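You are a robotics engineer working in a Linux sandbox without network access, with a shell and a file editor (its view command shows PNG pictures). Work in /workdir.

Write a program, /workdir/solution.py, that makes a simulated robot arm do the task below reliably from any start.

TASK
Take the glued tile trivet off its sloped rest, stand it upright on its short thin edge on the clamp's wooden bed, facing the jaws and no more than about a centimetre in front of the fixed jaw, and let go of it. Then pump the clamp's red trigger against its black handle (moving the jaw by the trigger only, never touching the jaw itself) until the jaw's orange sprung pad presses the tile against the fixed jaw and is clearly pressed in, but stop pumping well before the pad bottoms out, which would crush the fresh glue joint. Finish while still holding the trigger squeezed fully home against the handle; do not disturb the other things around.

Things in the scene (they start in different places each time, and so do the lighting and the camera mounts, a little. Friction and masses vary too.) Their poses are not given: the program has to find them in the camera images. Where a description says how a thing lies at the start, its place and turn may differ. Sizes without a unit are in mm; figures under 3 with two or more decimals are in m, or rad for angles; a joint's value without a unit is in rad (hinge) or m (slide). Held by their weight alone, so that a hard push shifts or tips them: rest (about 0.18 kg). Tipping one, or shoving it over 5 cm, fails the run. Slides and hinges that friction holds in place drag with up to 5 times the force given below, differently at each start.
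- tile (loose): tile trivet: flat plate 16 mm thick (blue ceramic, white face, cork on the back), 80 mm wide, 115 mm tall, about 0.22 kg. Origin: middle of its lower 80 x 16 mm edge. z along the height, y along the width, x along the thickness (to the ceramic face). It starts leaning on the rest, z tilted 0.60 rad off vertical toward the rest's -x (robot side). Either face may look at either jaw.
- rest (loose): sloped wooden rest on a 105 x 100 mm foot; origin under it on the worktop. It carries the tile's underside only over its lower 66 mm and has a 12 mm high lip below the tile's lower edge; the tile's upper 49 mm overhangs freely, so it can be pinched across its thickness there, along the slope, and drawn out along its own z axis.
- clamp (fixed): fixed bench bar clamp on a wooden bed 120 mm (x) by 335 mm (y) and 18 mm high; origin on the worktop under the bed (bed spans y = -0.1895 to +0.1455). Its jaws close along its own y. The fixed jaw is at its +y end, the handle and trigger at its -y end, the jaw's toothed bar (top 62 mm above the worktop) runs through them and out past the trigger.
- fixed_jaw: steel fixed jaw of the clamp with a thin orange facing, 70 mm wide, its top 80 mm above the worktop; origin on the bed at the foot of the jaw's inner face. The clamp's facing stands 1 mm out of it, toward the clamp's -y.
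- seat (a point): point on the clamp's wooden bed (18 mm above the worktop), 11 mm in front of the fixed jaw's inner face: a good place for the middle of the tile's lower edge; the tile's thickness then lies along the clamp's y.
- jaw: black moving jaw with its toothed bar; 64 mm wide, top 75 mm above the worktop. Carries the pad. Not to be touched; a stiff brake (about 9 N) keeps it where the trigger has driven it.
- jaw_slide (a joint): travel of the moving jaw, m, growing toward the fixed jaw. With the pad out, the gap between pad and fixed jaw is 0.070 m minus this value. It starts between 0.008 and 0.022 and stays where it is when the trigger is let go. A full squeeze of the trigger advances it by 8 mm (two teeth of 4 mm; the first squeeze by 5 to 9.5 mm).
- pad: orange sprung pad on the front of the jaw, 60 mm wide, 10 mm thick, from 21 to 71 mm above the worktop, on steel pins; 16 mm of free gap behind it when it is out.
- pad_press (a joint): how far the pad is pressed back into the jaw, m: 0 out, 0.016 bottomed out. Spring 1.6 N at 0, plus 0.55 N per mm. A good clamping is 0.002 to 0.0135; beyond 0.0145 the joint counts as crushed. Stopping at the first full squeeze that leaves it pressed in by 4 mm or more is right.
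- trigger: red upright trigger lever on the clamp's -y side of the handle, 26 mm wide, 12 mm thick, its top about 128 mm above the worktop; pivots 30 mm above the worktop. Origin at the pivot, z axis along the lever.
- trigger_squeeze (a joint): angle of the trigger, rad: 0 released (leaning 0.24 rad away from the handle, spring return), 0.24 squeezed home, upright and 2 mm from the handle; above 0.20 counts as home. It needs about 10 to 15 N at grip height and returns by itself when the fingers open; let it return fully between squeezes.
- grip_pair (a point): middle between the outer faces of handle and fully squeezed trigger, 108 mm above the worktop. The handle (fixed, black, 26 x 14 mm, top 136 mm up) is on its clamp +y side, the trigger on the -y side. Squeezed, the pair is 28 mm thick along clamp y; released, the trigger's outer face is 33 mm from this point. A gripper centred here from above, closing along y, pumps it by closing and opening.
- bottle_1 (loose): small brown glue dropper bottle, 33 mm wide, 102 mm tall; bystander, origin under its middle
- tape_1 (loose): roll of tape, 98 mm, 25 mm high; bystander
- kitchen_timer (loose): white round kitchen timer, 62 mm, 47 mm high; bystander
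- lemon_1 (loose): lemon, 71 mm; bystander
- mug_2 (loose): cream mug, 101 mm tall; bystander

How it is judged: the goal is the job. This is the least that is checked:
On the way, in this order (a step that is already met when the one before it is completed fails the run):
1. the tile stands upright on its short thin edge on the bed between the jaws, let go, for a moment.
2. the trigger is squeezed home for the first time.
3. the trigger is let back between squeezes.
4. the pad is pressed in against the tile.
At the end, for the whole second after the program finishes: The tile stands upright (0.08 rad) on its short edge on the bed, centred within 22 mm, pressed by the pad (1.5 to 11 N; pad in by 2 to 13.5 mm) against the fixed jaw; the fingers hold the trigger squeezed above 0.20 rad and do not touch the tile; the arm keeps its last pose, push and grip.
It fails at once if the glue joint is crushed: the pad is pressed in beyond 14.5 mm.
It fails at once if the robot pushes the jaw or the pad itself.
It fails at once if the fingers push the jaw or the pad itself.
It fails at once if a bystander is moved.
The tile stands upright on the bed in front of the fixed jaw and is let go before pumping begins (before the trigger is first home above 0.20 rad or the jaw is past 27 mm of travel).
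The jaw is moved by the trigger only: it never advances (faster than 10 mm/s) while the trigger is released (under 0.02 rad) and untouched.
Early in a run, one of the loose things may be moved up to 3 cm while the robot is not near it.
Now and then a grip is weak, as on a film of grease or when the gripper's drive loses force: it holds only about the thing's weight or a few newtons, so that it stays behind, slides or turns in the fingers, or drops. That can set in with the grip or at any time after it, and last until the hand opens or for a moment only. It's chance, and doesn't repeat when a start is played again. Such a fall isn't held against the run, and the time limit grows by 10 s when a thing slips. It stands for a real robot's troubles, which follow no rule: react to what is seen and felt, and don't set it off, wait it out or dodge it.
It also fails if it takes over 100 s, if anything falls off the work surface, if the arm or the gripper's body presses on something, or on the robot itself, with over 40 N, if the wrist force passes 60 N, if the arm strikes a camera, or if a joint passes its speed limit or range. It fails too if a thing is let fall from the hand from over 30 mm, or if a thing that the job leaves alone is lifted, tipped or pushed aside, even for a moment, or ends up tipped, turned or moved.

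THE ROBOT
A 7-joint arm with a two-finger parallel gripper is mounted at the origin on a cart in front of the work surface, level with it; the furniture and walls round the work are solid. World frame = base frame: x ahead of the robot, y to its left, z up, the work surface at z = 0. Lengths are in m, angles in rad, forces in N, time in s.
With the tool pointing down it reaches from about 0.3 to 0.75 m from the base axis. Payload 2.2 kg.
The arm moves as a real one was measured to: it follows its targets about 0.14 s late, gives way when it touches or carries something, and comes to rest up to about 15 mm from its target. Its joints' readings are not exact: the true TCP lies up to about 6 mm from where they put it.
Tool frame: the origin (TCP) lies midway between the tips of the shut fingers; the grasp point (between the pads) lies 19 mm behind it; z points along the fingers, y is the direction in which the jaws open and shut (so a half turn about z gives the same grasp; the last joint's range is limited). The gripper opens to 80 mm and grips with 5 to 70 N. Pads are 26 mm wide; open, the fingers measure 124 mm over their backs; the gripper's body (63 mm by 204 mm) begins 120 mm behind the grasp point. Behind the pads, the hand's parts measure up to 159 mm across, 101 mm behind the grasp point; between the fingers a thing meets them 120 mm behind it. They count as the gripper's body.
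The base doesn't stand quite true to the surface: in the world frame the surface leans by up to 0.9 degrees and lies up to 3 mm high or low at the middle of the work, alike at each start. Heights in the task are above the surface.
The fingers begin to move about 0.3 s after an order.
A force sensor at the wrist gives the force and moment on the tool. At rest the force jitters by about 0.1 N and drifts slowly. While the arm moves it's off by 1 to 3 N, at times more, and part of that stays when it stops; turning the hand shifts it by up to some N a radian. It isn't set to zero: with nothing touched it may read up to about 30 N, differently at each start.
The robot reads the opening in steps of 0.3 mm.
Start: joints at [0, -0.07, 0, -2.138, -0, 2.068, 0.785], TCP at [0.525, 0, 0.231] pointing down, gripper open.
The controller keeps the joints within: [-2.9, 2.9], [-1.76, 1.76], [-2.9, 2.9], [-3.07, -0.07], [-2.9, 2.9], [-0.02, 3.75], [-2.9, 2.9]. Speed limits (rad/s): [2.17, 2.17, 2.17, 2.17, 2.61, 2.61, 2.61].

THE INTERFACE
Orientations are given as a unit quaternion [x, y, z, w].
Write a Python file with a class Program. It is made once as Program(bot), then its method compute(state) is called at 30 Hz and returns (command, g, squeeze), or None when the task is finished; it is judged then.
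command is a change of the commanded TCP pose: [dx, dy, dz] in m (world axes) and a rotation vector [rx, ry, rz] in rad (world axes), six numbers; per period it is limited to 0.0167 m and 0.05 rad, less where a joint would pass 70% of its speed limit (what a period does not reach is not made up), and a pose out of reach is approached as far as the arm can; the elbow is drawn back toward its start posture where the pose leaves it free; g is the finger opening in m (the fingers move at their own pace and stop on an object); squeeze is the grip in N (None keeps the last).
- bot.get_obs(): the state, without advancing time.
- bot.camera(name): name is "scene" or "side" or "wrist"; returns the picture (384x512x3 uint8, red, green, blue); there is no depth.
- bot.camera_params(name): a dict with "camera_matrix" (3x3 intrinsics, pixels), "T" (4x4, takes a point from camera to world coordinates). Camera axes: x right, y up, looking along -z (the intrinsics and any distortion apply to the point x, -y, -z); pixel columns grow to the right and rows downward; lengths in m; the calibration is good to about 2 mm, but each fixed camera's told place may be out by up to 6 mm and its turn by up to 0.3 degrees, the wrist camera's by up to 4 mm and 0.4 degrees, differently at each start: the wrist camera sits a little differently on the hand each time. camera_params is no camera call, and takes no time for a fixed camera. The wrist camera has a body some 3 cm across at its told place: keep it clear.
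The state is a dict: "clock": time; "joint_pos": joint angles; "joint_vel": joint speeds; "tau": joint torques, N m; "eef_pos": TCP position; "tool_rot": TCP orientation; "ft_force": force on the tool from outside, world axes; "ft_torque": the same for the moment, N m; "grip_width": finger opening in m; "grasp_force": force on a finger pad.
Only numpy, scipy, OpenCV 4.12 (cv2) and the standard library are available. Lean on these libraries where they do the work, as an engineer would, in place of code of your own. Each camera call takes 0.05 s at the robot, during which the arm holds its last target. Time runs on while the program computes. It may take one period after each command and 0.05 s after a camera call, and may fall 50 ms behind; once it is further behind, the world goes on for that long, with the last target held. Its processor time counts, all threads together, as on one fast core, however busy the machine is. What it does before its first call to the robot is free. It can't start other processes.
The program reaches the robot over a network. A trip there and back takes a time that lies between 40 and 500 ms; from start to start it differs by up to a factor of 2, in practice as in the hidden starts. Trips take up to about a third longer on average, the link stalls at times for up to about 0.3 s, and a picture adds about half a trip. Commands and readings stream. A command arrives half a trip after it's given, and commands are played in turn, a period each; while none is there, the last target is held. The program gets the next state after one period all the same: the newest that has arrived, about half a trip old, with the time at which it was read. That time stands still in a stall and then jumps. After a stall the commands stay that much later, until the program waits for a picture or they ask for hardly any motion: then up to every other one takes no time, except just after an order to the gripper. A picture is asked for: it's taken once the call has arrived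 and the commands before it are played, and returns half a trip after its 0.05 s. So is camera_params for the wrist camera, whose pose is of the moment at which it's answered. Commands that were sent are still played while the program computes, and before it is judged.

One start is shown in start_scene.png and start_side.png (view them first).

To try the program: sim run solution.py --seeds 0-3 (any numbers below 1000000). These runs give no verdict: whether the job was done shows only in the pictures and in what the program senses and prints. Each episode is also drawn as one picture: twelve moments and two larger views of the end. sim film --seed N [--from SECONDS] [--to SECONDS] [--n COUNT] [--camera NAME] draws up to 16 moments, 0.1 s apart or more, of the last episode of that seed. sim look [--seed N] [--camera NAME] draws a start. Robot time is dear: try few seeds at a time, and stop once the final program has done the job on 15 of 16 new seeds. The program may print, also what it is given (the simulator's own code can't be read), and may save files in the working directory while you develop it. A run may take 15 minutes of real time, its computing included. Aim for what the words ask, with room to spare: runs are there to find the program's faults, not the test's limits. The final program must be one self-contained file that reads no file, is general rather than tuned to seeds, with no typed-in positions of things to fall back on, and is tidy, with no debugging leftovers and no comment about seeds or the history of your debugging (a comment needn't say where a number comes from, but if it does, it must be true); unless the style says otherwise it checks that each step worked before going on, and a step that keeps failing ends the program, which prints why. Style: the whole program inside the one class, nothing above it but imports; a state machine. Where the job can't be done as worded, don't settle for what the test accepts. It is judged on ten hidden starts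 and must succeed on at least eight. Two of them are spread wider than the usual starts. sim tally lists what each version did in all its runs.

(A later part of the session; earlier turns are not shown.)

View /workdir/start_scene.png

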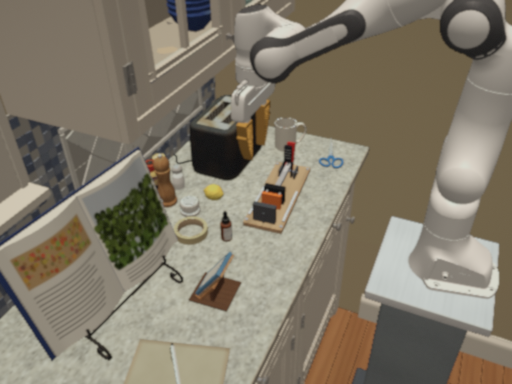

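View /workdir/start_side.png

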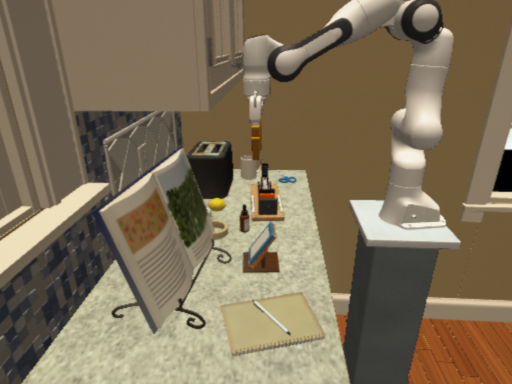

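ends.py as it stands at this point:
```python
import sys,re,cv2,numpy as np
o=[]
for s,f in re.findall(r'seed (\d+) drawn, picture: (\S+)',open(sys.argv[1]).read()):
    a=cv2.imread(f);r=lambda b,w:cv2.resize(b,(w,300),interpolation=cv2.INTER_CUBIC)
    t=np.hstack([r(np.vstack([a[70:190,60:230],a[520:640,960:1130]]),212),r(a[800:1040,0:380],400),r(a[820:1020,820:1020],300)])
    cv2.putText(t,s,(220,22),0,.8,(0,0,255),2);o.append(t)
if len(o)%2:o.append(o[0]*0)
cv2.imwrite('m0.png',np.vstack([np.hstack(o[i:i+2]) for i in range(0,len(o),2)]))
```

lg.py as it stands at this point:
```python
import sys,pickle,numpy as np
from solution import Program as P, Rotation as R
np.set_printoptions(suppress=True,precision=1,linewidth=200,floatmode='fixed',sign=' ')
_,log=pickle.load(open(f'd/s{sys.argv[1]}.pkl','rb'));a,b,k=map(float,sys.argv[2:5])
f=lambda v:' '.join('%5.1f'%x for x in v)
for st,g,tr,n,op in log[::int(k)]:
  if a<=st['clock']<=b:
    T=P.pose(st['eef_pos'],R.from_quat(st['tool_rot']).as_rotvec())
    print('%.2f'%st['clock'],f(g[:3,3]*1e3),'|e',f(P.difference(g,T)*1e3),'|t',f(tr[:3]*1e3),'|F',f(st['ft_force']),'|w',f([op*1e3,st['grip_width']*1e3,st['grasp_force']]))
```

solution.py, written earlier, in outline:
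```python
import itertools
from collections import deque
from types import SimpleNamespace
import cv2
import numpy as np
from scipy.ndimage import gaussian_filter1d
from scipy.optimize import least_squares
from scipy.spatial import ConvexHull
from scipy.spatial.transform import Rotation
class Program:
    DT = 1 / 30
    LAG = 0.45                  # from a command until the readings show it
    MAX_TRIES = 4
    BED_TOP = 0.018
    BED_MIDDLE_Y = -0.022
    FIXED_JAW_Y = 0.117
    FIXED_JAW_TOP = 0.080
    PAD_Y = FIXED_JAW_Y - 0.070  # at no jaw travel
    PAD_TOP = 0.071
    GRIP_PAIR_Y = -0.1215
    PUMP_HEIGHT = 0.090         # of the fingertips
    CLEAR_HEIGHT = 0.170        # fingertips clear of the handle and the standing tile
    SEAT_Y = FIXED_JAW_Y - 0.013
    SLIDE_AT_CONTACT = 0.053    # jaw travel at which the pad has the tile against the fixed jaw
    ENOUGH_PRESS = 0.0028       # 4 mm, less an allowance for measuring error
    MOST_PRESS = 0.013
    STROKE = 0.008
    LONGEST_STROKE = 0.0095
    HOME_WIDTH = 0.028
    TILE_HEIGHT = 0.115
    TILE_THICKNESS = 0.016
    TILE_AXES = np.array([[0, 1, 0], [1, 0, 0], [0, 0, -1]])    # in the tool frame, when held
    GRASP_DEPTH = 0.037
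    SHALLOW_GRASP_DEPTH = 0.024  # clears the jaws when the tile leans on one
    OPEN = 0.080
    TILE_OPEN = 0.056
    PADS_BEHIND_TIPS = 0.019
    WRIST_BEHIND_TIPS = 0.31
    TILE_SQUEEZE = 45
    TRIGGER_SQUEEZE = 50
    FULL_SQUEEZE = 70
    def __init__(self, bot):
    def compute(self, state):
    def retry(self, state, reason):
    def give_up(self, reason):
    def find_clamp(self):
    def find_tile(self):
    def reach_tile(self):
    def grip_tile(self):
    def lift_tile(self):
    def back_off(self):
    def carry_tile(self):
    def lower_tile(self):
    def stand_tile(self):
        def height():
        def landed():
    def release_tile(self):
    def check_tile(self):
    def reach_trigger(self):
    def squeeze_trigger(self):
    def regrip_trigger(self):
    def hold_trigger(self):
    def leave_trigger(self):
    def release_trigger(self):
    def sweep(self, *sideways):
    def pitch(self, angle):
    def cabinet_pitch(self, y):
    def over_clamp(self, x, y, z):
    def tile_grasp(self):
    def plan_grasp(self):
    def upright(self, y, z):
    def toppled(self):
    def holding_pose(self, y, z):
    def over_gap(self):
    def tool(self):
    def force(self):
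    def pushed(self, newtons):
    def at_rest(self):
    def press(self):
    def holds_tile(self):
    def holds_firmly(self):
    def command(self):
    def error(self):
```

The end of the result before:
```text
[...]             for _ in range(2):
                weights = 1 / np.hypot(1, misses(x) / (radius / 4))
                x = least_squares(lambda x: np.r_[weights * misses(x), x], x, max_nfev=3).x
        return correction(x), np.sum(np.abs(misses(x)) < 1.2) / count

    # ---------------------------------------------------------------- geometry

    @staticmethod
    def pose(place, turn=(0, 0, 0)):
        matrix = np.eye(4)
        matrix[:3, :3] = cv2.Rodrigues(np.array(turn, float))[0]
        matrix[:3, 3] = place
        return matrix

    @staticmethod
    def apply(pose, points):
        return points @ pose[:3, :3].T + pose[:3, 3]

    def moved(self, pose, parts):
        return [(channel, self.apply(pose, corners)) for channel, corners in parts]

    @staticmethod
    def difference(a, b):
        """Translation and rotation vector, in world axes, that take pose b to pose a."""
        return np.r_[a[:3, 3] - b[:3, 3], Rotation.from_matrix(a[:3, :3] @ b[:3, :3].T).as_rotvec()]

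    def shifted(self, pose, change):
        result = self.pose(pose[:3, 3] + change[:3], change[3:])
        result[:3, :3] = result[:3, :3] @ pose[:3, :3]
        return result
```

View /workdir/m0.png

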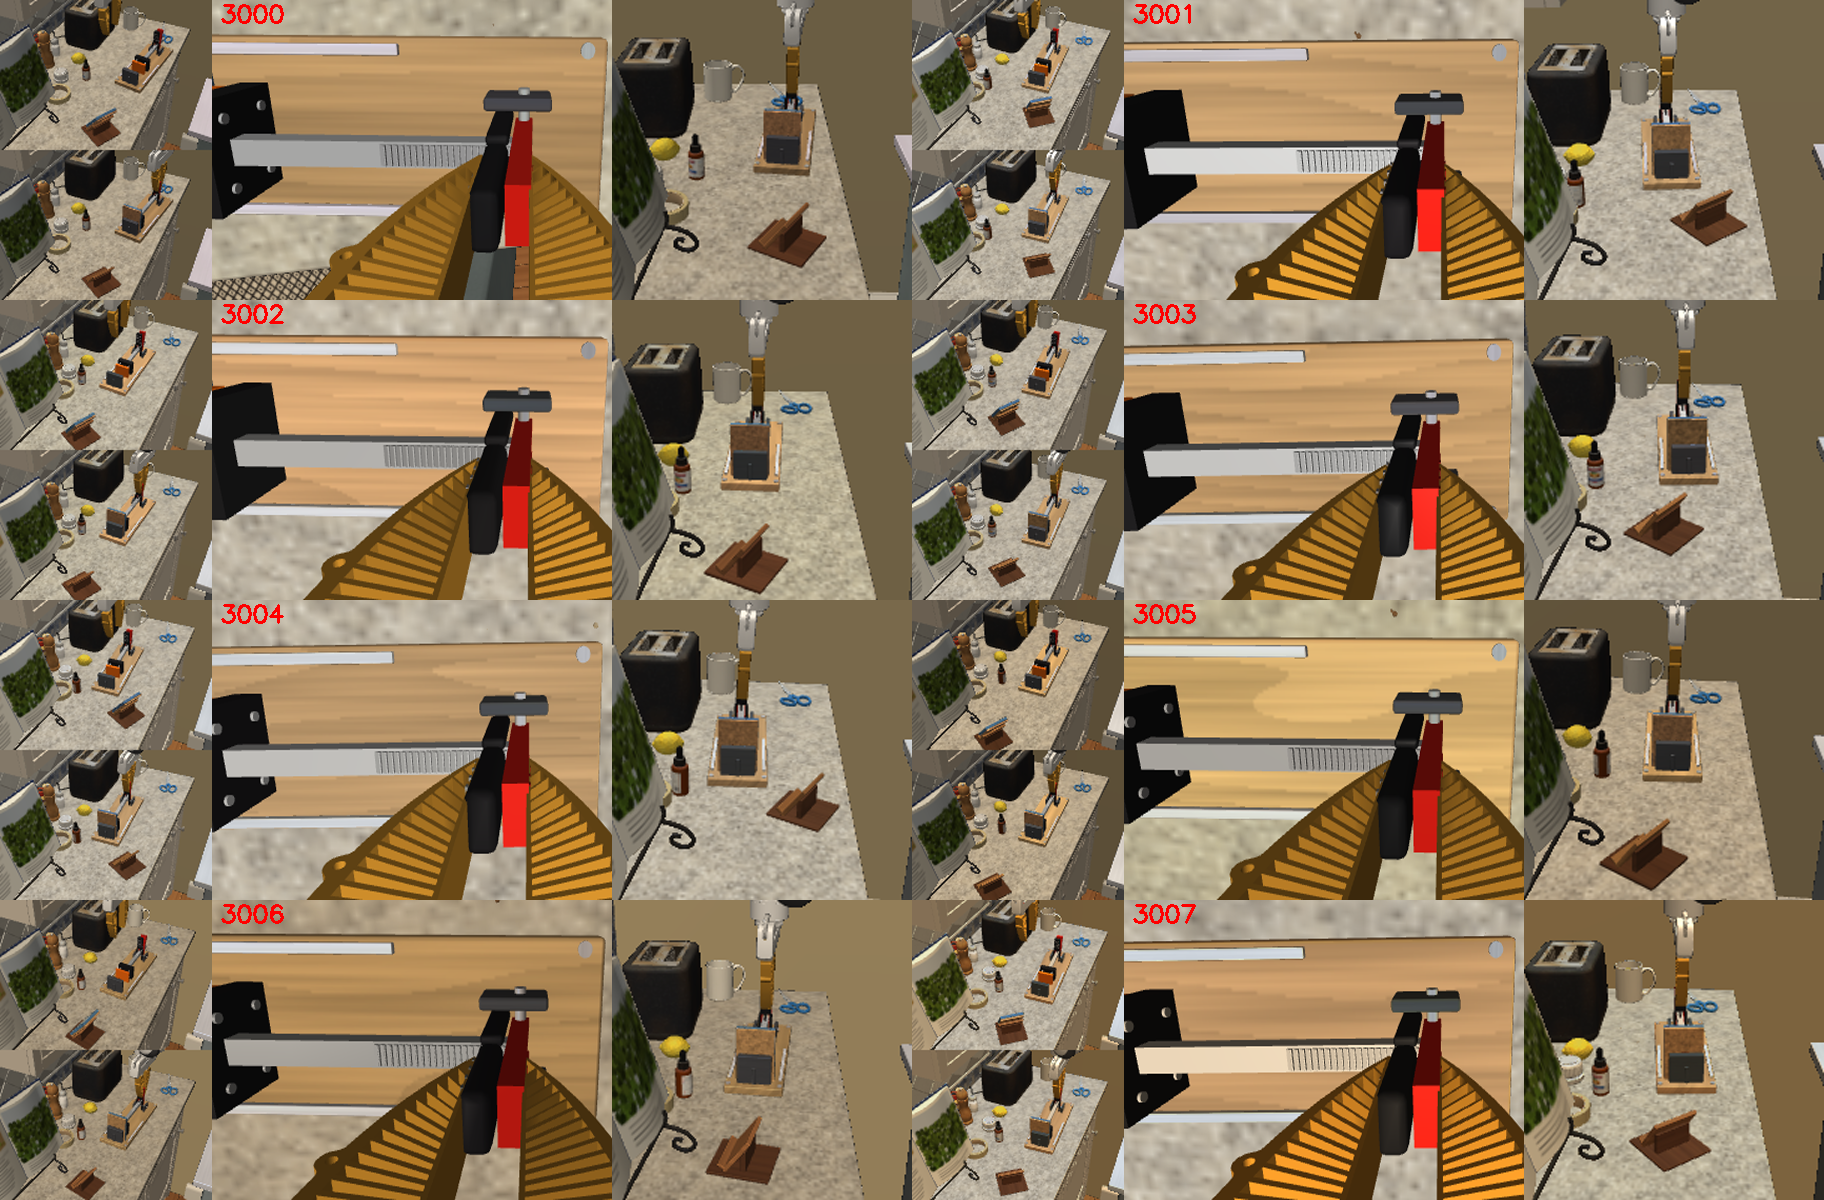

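```bash
cd /workdir; a=$(sim film --seed 3005 --from 13 --to 30 --n 12 --camera wrist | grep -o '/workdir.*png'); cp $a a.png; b=$(sim film --seed 3001 --from 13 --to 17 --n 6 --camera wrist | grep -o '/workdir.*png'); python3 -c "
import cv2,numpy as np
a,b=cv2.imread('a.png'),cv2.imread('$b');cv2.imwrite('m1.png',np.vstack([a,cv2.resize(b,(a.shape[1],b.shape[0]*a.shape[1]//b.shape[1]))]))"
md5sum solution.py; sim run solution.py --seeds 3008-3015 > f3.txt; grep -v "drawn\|printed" f3.txt | sed 's/peaks (.*):/ /'; python3 ends.py f3.txt
```

View /workdir/m1.png

View /workdir/m0.png

```text
15594c5a58274db68b91ccf53e20be44  solution.py
seed 3008: ran (70.06 s, 0.78 s of it while the program computed)
    {'wrist_N': 10.35, 'joint_speed': 0.31}
    Trying again: the fingers did not get a firm grip on the tile.
    Trying again: the fingers did not get a firm grip on the tile.
    Done: trigger held home, pad pressed in by about 7.3 mm.
seed 3009: ran (50.58 s, 0.77 s of it while the program computed)
    {'wrist_N': 10.08, 'joint_speed': 0.32}
    Done: trigger held home, pad pressed in by about 3.7 mm.
seed 3010: ran (58.36 s, 0.85 s of it while the program computed)
    {'wrist_N': 9.32, 'joint_speed': 0.34}
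    Done: trigger held home, pad pressed in by about 7.6 mm.
seed 3011: ran (55.6 s, 0.79 s of it while the program computed)
    {'wrist_N': 9.13, 'joint_speed': 0.32}
    Done: trigger held home, pad pressed in by about 7.5 mm.
seed 3012: ran (50.97 s, 0.64 s of it while the program computed)
    {'wrist_N': 8.91, 'joint_speed': 0.31}
    Done: trigger held home, pad pressed in by about 3.9 mm.
seed 3013: ran (53.7 s, 1.29 s of it while the program computed)
    {'wrist_N': 11.73, 'joint_speed': 0.31}
    Done: trigger held home, pad pressed in by about 3.5 mm.
seed 3014: ran (55.35 s, 0.69 s of it while the program computed)
    {'wrist_N': 8.72, 'joint_speed': 0.3}
    Done: trigger held home, pad pressed in by about 3.7 mm.
seed 3015: ran (62.57 s, 0.77 s of it while the program computed)
    {'wrist_N': 12.18, 'joint_speed': 0.3}
    Trying again: the tile did not come firmly with the hand.
    Done: trigger held home, pad pressed in by about 7.8 mm.
8 run
```

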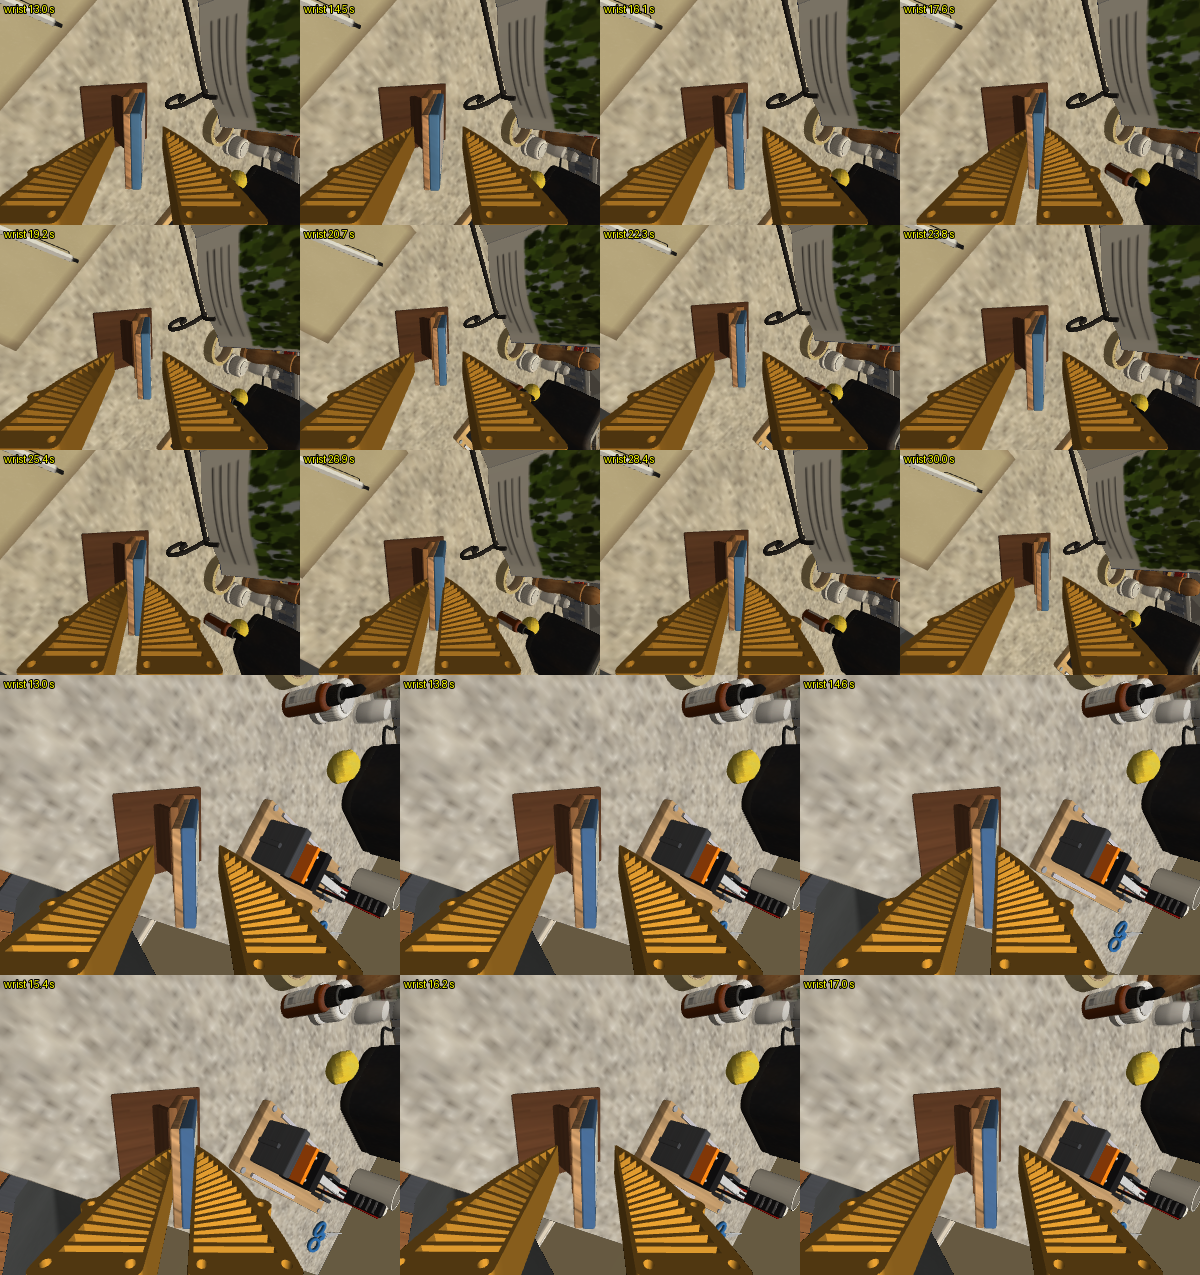

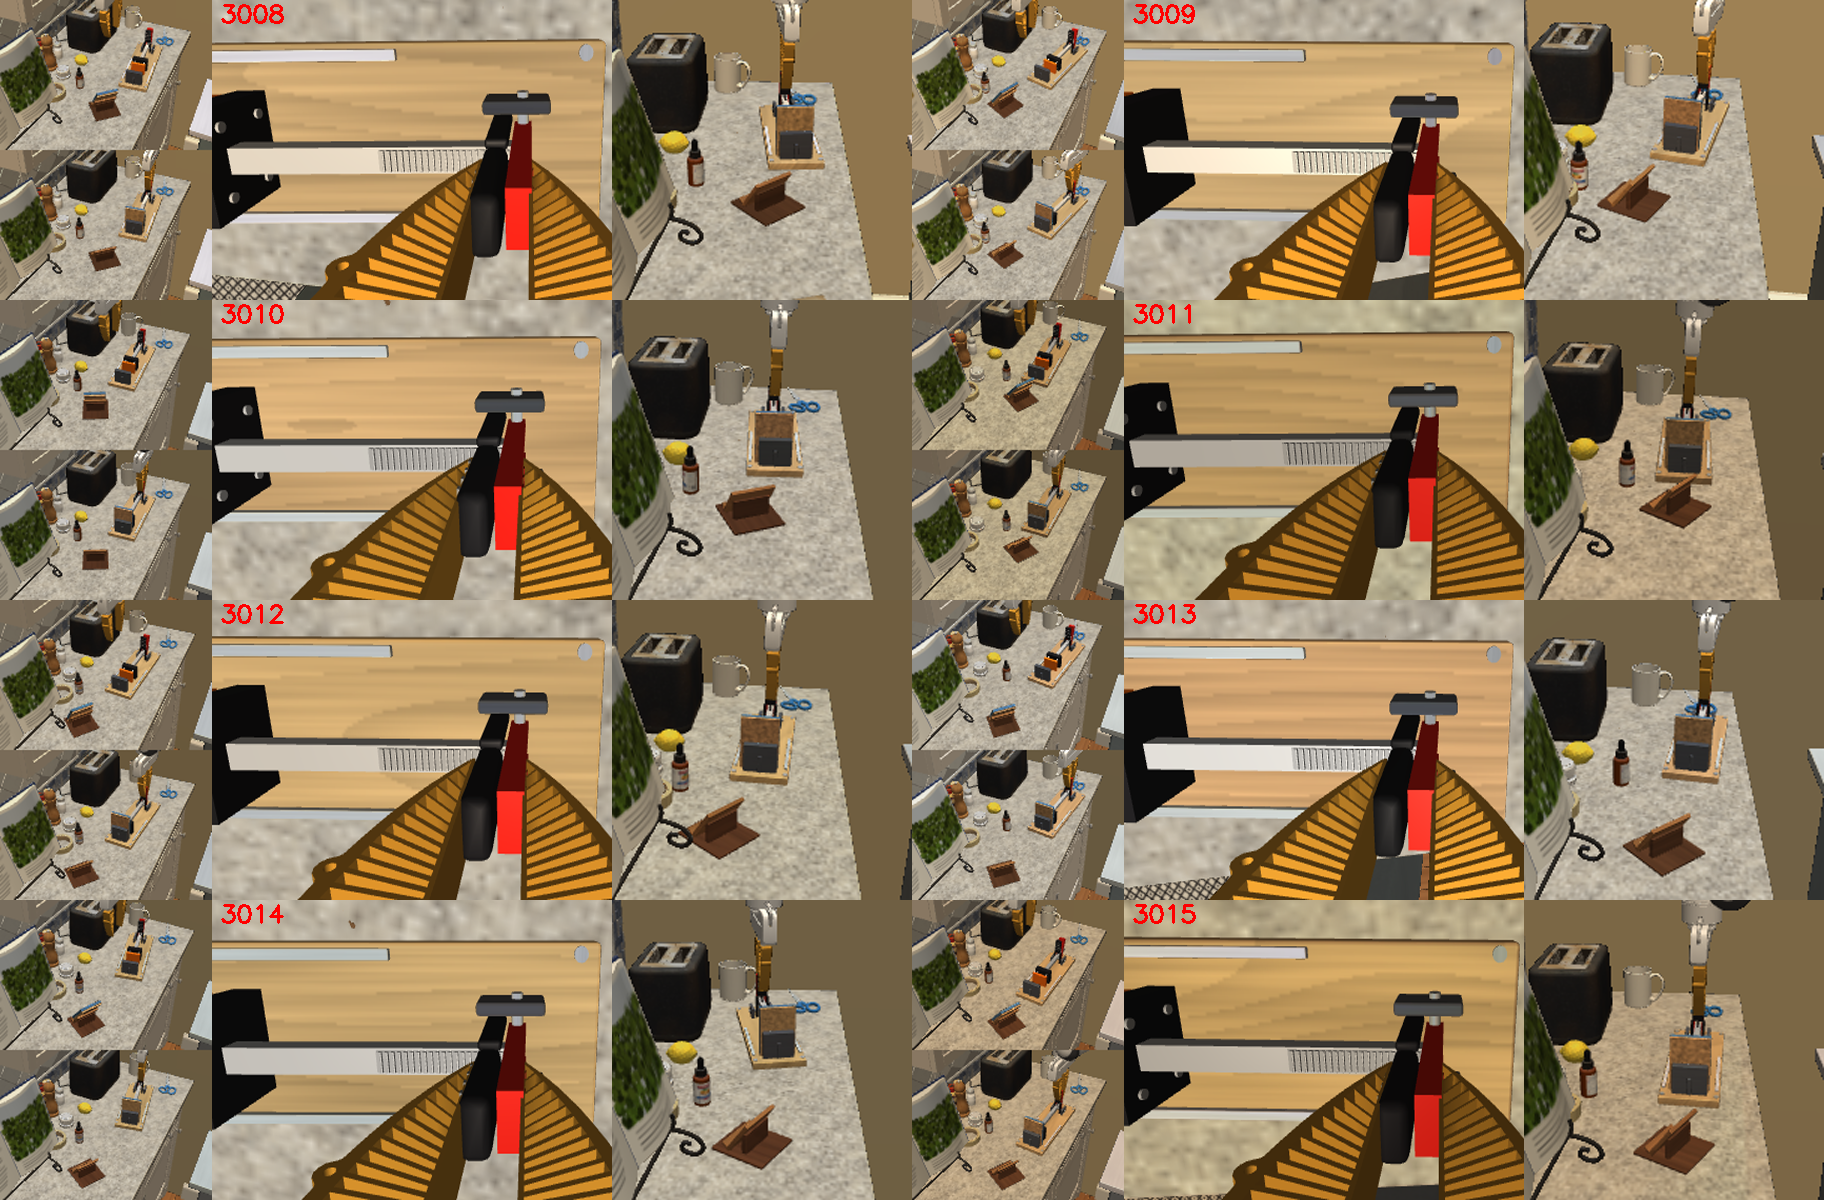

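```bash
cd /workdir; sim tally | tail -25; md5sum solution.py; grep -n -i "seed\|open(\|pickle\|debug" solution.py; mkdir -p dev; for f in *.py *.sh *.txt a.png b.png c.png m0.png m1.png d L; do [ $f != solution.py ] && mv $f dev/; done; rm -rf __pycache__; ls
```

```text
versions 1-5: 16 runs
version 6, dev.py: 1 runs, on seeds 27; peak wrist force 3 N, highest fall 1 mm, largest shift of a thing to be left alone 1 mm
version 7, dev.py: 1 runs, on seeds 27; peak wrist force 12 N, highest fall 2 mm, largest shift of a thing to be left alone 0 mm
version 8, dev.py: 1 runs, on seeds 26; peak wrist force 8 N, highest fall 0 mm, largest shift of a thing to be left alone 5 mm
version 9, dev.py: 1 runs, on seeds 21; peak wrist force 9 N, highest fall 0 mm, largest shift of a thing to be left alone 8 mm
version 10, dev.py: 1 runs, on seeds 21; peak wrist force 9 N, highest fall 0 mm, largest shift of a thing to be left alone 8 mm
version 11, dev.py: 8 runs, on seeds 1000-1007; peak wrist force 12 N, highest fall 0 mm, largest shift of a thing to be left alone 10 mm
version 12, dev.py: 1 runs, on seeds 1003; peak wrist force 10 N, highest fall 0 mm, largest shift of a thing to be left alone 2 mm
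version 13, solution.py: 8 runs, on seeds 2000-2007; peak wrist force 12 N, highest fall 0 mm, largest shift of a thing to be left alone 10 mm
version 14, dev.py: 1 runs, on seeds 2000; peak wrist force 5 N, highest fall 0 mm, largest shift of a thing to be left alone 4 mm
version 15, dev.py: 1 runs, on seeds 2003; peak wrist force 9 N, highest fall 1 mm, largest shift of a thing to be left alone 5 mm
version 16, dev.py: 2 runs, on seeds 2000,2003; peak wrist force 9 N, highest fall 0 mm, largest shift of a thing to be left alone 4 mm
version 17, solution.py as it stands: 16 runs, on seeds 3000-3015; peak wrist force 12 N, highest fall 0 mm, largest shift of a thing to be left alone 6 mm
15594c5a58274db68b91ccf53e20be44  solution.py
dev
pics
solution.py
start_scene.png
start_side.png
```

```bash
cd /workdir; sim tally | head -8; a=$(sim film --seed 21 --from 14.2 --to 19 --n 16 --camera wrist | grep -o '/workdir.*png'); cd dev; cp $a m1.png; cp ../solution.py .; python3 lg.py 21 14 19.5 4; python3 - <<'E'
import pickle,cv2,numpy as np
from solution import Program
sh,_=pickle.load(open('d/s21.pkl','rb'));o=[]
for a in (sh[1],sh[3],sh[4],sh[5]):
    p=Program.__new__(Program);p.__dict__.update(a['mem']);p.obs=a['obs'];v=p.make_view(a['im'])
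    ys,xs=np.meshgrid(.32-np.arange(440)/2e3,.78-np.arange(800)/2e3)
    b=cv2.remap(a['im'][...,::-1].copy(),p.project(v,np.stack([xs,ys,xs*0+.002],-1)).astype(np.float32),None,cv2.INTER_CUBIC);b[::40]=b[:,::40][0,0]*0+200;b[:,::40]=200;o.append(b)
cv2.imwrite('m0.png',np.hstack(o))
E
```

View /workdir/dev/m0.png

View /workdir/dev/m1.png

```text
versions 1-5: 16 runs
version 6, dev.py: 1 runs, on seeds 27; peak wrist force 3 N, highest fall 1 mm, largest shift of a thing to be left alone 1 mm
version 7, dev.py: 1 runs, on seeds 27; peak wrist force 12 N, highest fall 2 mm, largest shift of a thing to be left alone 0 mm
version 8, dev.py: 1 runs, on seeds 26; peak wrist force 8 N, highest fall 0 mm, largest shift of a thing to be left alone 5 mm
version 9, dev.py: 1 runs, on seeds 21; peak wrist force 9 N, highest fall 0 mm, largest shift of a thing to be left alone 8 mm
version 10, dev.py: 1 runs, on seeds 21; peak wrist force 9 N, highest fall 0 mm, largest shift of a thing to be left alone 8 mm
version 11, dev.py: 8 runs, on seeds 1000-1007; peak wrist force 12 N, highest fall 0 mm, largest shift of a thing to be left alone 10 mm
version 12, dev.py: 1 runs, on seeds 1003; peak wrist force 10 N, highest fall 0 mm, largest shift of a thing to be left alone 2 mm
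14.24 456.4 238.1  78.7 |e  -1.3  -0.2   1.9   2.4   5.4  -0.4 |t   3.9   4.2  -3.0 |F  -2.6   2.5  -0.2 |w   0.0  55.9   0.0
14.39 456.4 238.1  78.7 |e  -1.3  -0.1   1.9   2.3   5.4  -0.3 |t   3.9   4.2  -3.0 |F  -2.6   2.5  -0.3 |w   0.0  55.9   0.0
14.53 456.4 238.1  78.7 |e  -1.3  -0.1   1.9   2.3   5.4  -0.3 |t   3.9   4.2  -3.0 |F  -2.5   2.4  -0.3 |w   0.0  55.9   0.0
14.62 456.4 238.1  78.7 |e  -1.3  -0.1   1.9   2.3   5.5  -0.3 |t   3.9   4.2  -3.0 |F  -2.6   2.3  -0.2 |w   0.0  55.9   0.0
14.78 456.4 238.1  78.7 |e  -1.5  -0.1   1.9   2.3   5.8  -0.4 |t   3.9   4.2  -3.0 |F  -2.7   2.4  -0.4 |w   0.0  55.9   0.0
14.92 456.4 238.1  78.7 |e  -1.5  -0.1   1.8   2.4   6.2  -0.7 |t   3.9   4.2  -3.0 |F  -2.7   2.5  -0.2 |w   0.0  46.0   0.0
15.06 456.4 238.1  78.7 |e  -1.6  -0.2   1.8   2.5   6.5  -0.9 |t   3.9   4.2  -3.0 |F  -2.7   2.4  -0.2 |w   0.0  32.1   0.0
15.18 456.4 238.1  78.7 |e  -1.7  -0.2   1.8   2.6   6.8  -1.0 |t   3.9   4.2  -3.0 |F  -2.8   2.5  -0.4 |w   0.0  19.6   0.0
15.32 456.4 238.1  78.7 |e  -2.3  -0.1   1.4   2.6   7.9  -0.7 |t   3.9   4.2  -3.0 |F  -2.3   2.3   0.2 |w   0.0  13.9  45.0
15.44 456.4 238.1  78.7 |e  -2.3  -0.1   1.4   3.0   8.1  -0.8 |t   3.9   4.2  -3.0 |F  -2.6   2.2  -0.2 |w   0.0  13.9  45.0
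15.58 455.8 238.7  80.1 |e  -2.9   0.5   2.8   3.3   8.3  -1.0 |t   3.7   4.1  -3.0 |F  -2.6   2.5  -0.1 |w   0.0  13.9  45.0
15.73 453.6 240.8  85.5 |e  -5.1   2.6   8.2   3.7   8.5  -1.3 |t   3.3   3.9  -3.1 |F  -2.6   2.5  -0.1 |w   0.0  13.9  45.0
15.84 450.6 243.6  92.7 |e  -8.1   5.4  15.4   4.0   8.7  -1.4 |t   3.0   3.7  -3.2 |F  -2.5   2.7  -0.1 |w   0.0  13.9  45.0
15.97 447.7 246.3  99.7 |e -11.0   8.1  22.4   4.4   8.9  -1.6 |t   2.7   3.6  -3.3 |F  -2.5   2.6  -0.1 |w   0.0  13.9  45.0
16.09 445.8 248.1 104.2 |e -12.9   9.9  26.8   4.6   9.1  -1.8 |t   2.3   3.4  -3.3 |F  -2.1   2.1  -1.2 |w   0.0  13.9  45.0
16.27 445.6 248.4 104.9 |e -12.7   9.2  27.5   4.6   9.2  -3.9 |t   2.2   3.3  -3.4 |F  -2.0   1.9  -2.0 |w   0.0  13.9  45.0
16.38 445.6 248.4 104.9 |e -11.3   6.6  27.2   2.1   8.3  -4.1 |t   2.2   3.3  -3.4 |F  -2.0   1.8  -2.6 |w   0.0  13.9  45.0
16.52 445.6 248.4 104.9 |e  -8.7   2.2  24.8  -3.3   8.0   0.8 |t   2.2   3.3  -3.4 |F  -2.3   2.3  -2.9 |w   0.0  13.9  45.0
16.64 445.6 248.4 104.9 |e  -6.9  -0.7  20.7  -6.4  10.5   4.4 |t   2.2   3.3  -3.4 |F  -2.6   2.3  -2.2 |w   0.0  13.9  45.0
16.77 445.6 248.4 104.9 |e  -6.0  -2.8  17.2 -10.0  12.7   5.4 |t   2.2   3.3  -3.4 |F  -2.8   2.5  -2.4 |w   0.0  13.9  45.0
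17.50 444.4 249.5 108.6 |e  -7.0  -2.4  19.8 -11.9  13.3   6.1 |t   2.1   3.2  -3.2 |F  -2.7   2.7  -2.7 |w   0.0  13.9  45.0
17.64 440.0 253.7 122.4 |e -11.4   1.8  33.6 -11.9  13.3   6.1 |t   1.7   2.6  -2.6 |F  -2.8   2.9  -2.6 |w   0.0  13.9  45.0
17.77 433.8 259.6 141.8 |e -17.6   7.7  53.0 -11.9  13.3   6.1 |t   1.2   1.8  -1.8 |F  -2.7   2.6  -2.7 |w   0.0  13.9  45.0
17.89 427.5 265.7 161.8 |e -23.9  13.9  73.1 -11.8  12.9   6.3 |t   0.6   0.9  -0.9 |F  -2.5   2.8  -2.8 |w   0.0  13.9  45.0
18.03 422.5 270.4 177.5 |e -27.0  18.8  86.4  -9.2   8.2   8.9 |t   0.2   0.3  -0.3 |F  -2.1   2.1  -3.2 |w   0.0  13.9  45.0
18.14 420.5 272.4 183.8 |e -26.1  18.8  84.9  -6.1   4.5  10.9 |t   0.0   0.0  -0.0 |F  -2.7   1.9  -3.9 |w   0.0  13.9  45.0
18.29 421.2 268.9 183.9 |e -19.4   9.0  63.7   5.8   5.3  -1.7 |t   0.0   0.0  -0.0 |F  -3.3   3.0  -3.6 |w   0.0  13.9  45.0
18.43 423.1 259.3 184.0 |e -10.6  -7.8  39.0  29.7  14.3 -40.2 |t   0.0   0.0  -0.0 |F  -2.8   3.0  -2.8 |w   0.0  13.9  45.0
18.57 426.1 244.6 184.1 |e  -1.5 -27.5  18.8  64.2  28.9 -99.1 |t   0.0   0.0  -0.0 |F  -3.2   2.9  -1.5 |w   0.0  13.9  45.0
18.68 429.9 225.7 184.4 |e   4.7 -47.7  11.0 108.0  46.6 -171.2 |t   0.0   0.0  -0.0 |F  -3.4   2.8  -1.7 |w   0.0  13.9  45.0
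18.82 434.3 203.6 184.6 |e  10.2 -68.4  10.1 156.0  60.5 -242.6 |t   0.0   0.0  -0.0 |F  -2.8   2.9  -2.7 |w   0.0  13.9  45.0
18.97 439.2 179.4 184.9 |e  14.1 -85.4  12.2 201.4  66.2 -299.0 |t   0.0   0.0  -0.0 |F  -2.9   3.7  -3.2 |w   0.0  13.9  45.0
19.10 444.3 154.0 185.2 |e  14.8 -96.5  12.3 238.1  70.4 -335.2 |t   0.0   0.0  -0.0 |F  -2.8   3.1  -2.9 |w   0.0  13.9  45.0
19.24 449.4 128.5 185.5 |e  13.4 -101.0  11.6 255.9  71.5 -352.7 |t   0.0   0.0  -0.0 |F  -2.2   3.8  -2.5 |w   0.0  13.9  45.0
19.38 454.4 103.9 185.8 |e  12.4 -101.6  10.9 263.8  70.2 -361.9 |t   0.0   0.0  -0.0 |F  -2.8   2.8  -2.3 |w   0.0  13.9  45.0
19.50 458.9  81.2 186.1 |e  12.0 -100.7  10.0 269.0  69.4 -368.9 |t   0.0   0.0  -0.0 |F  -2.6   3.6  -2.7 |w   0.0  13.9  45.0
```

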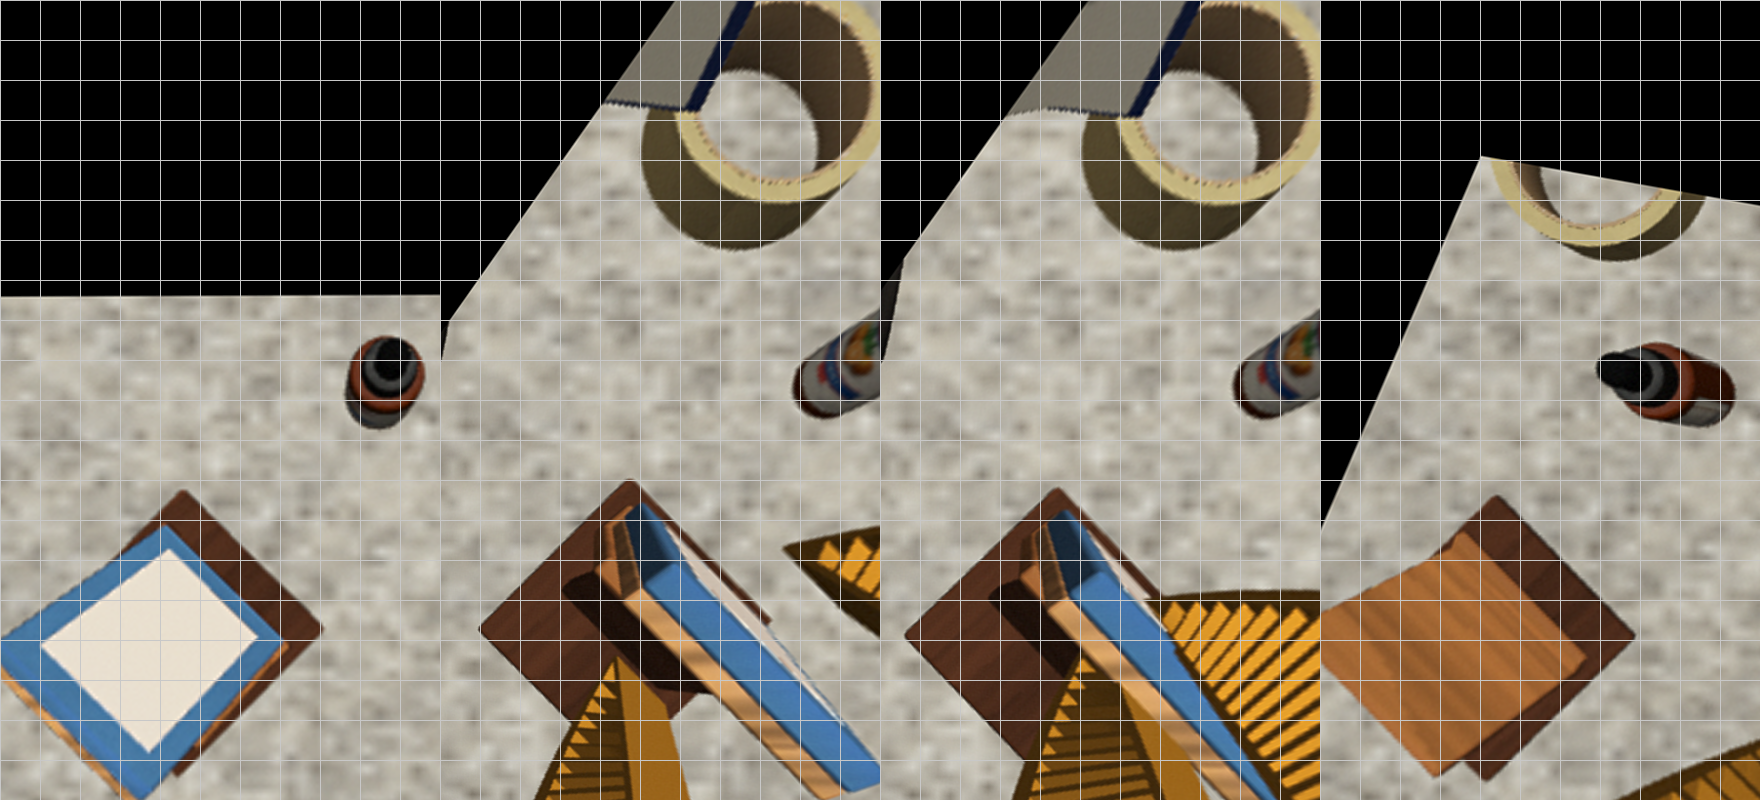

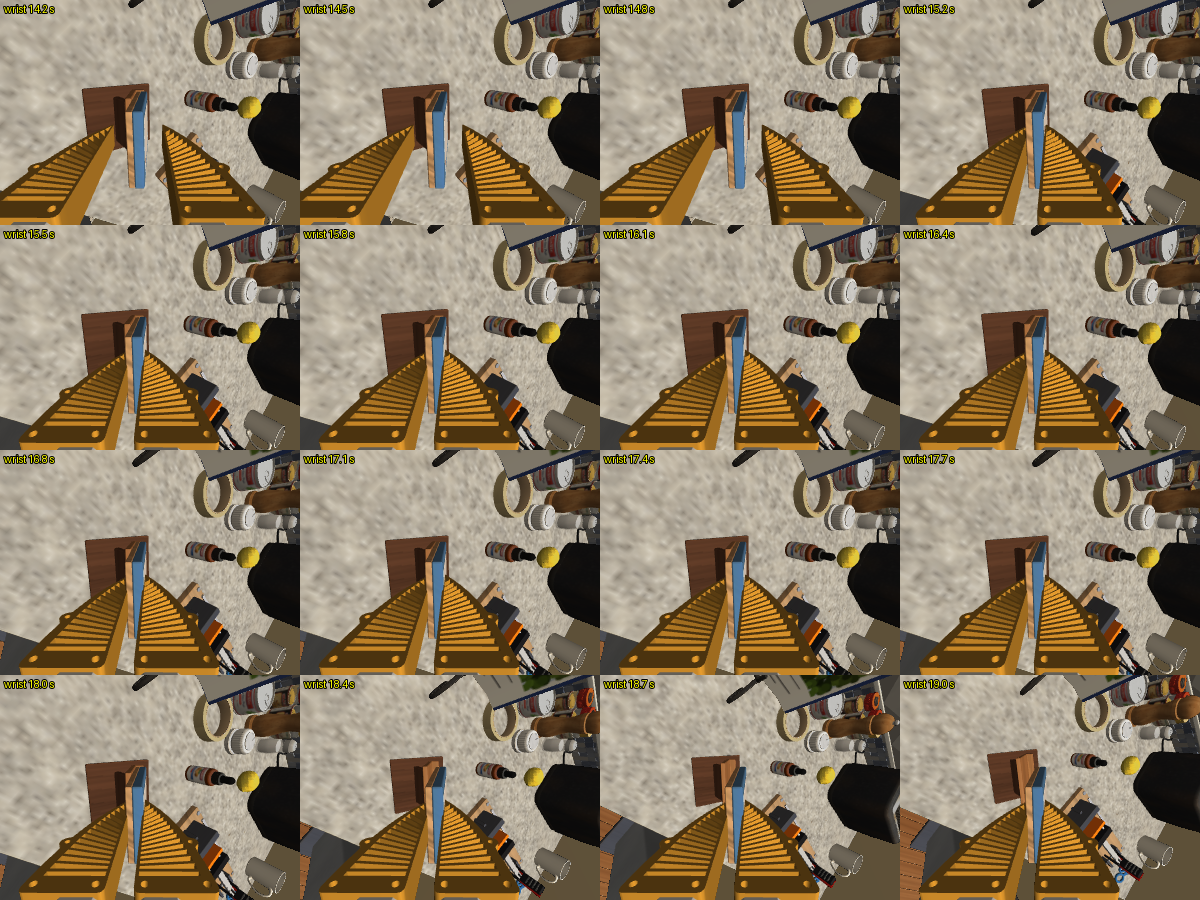

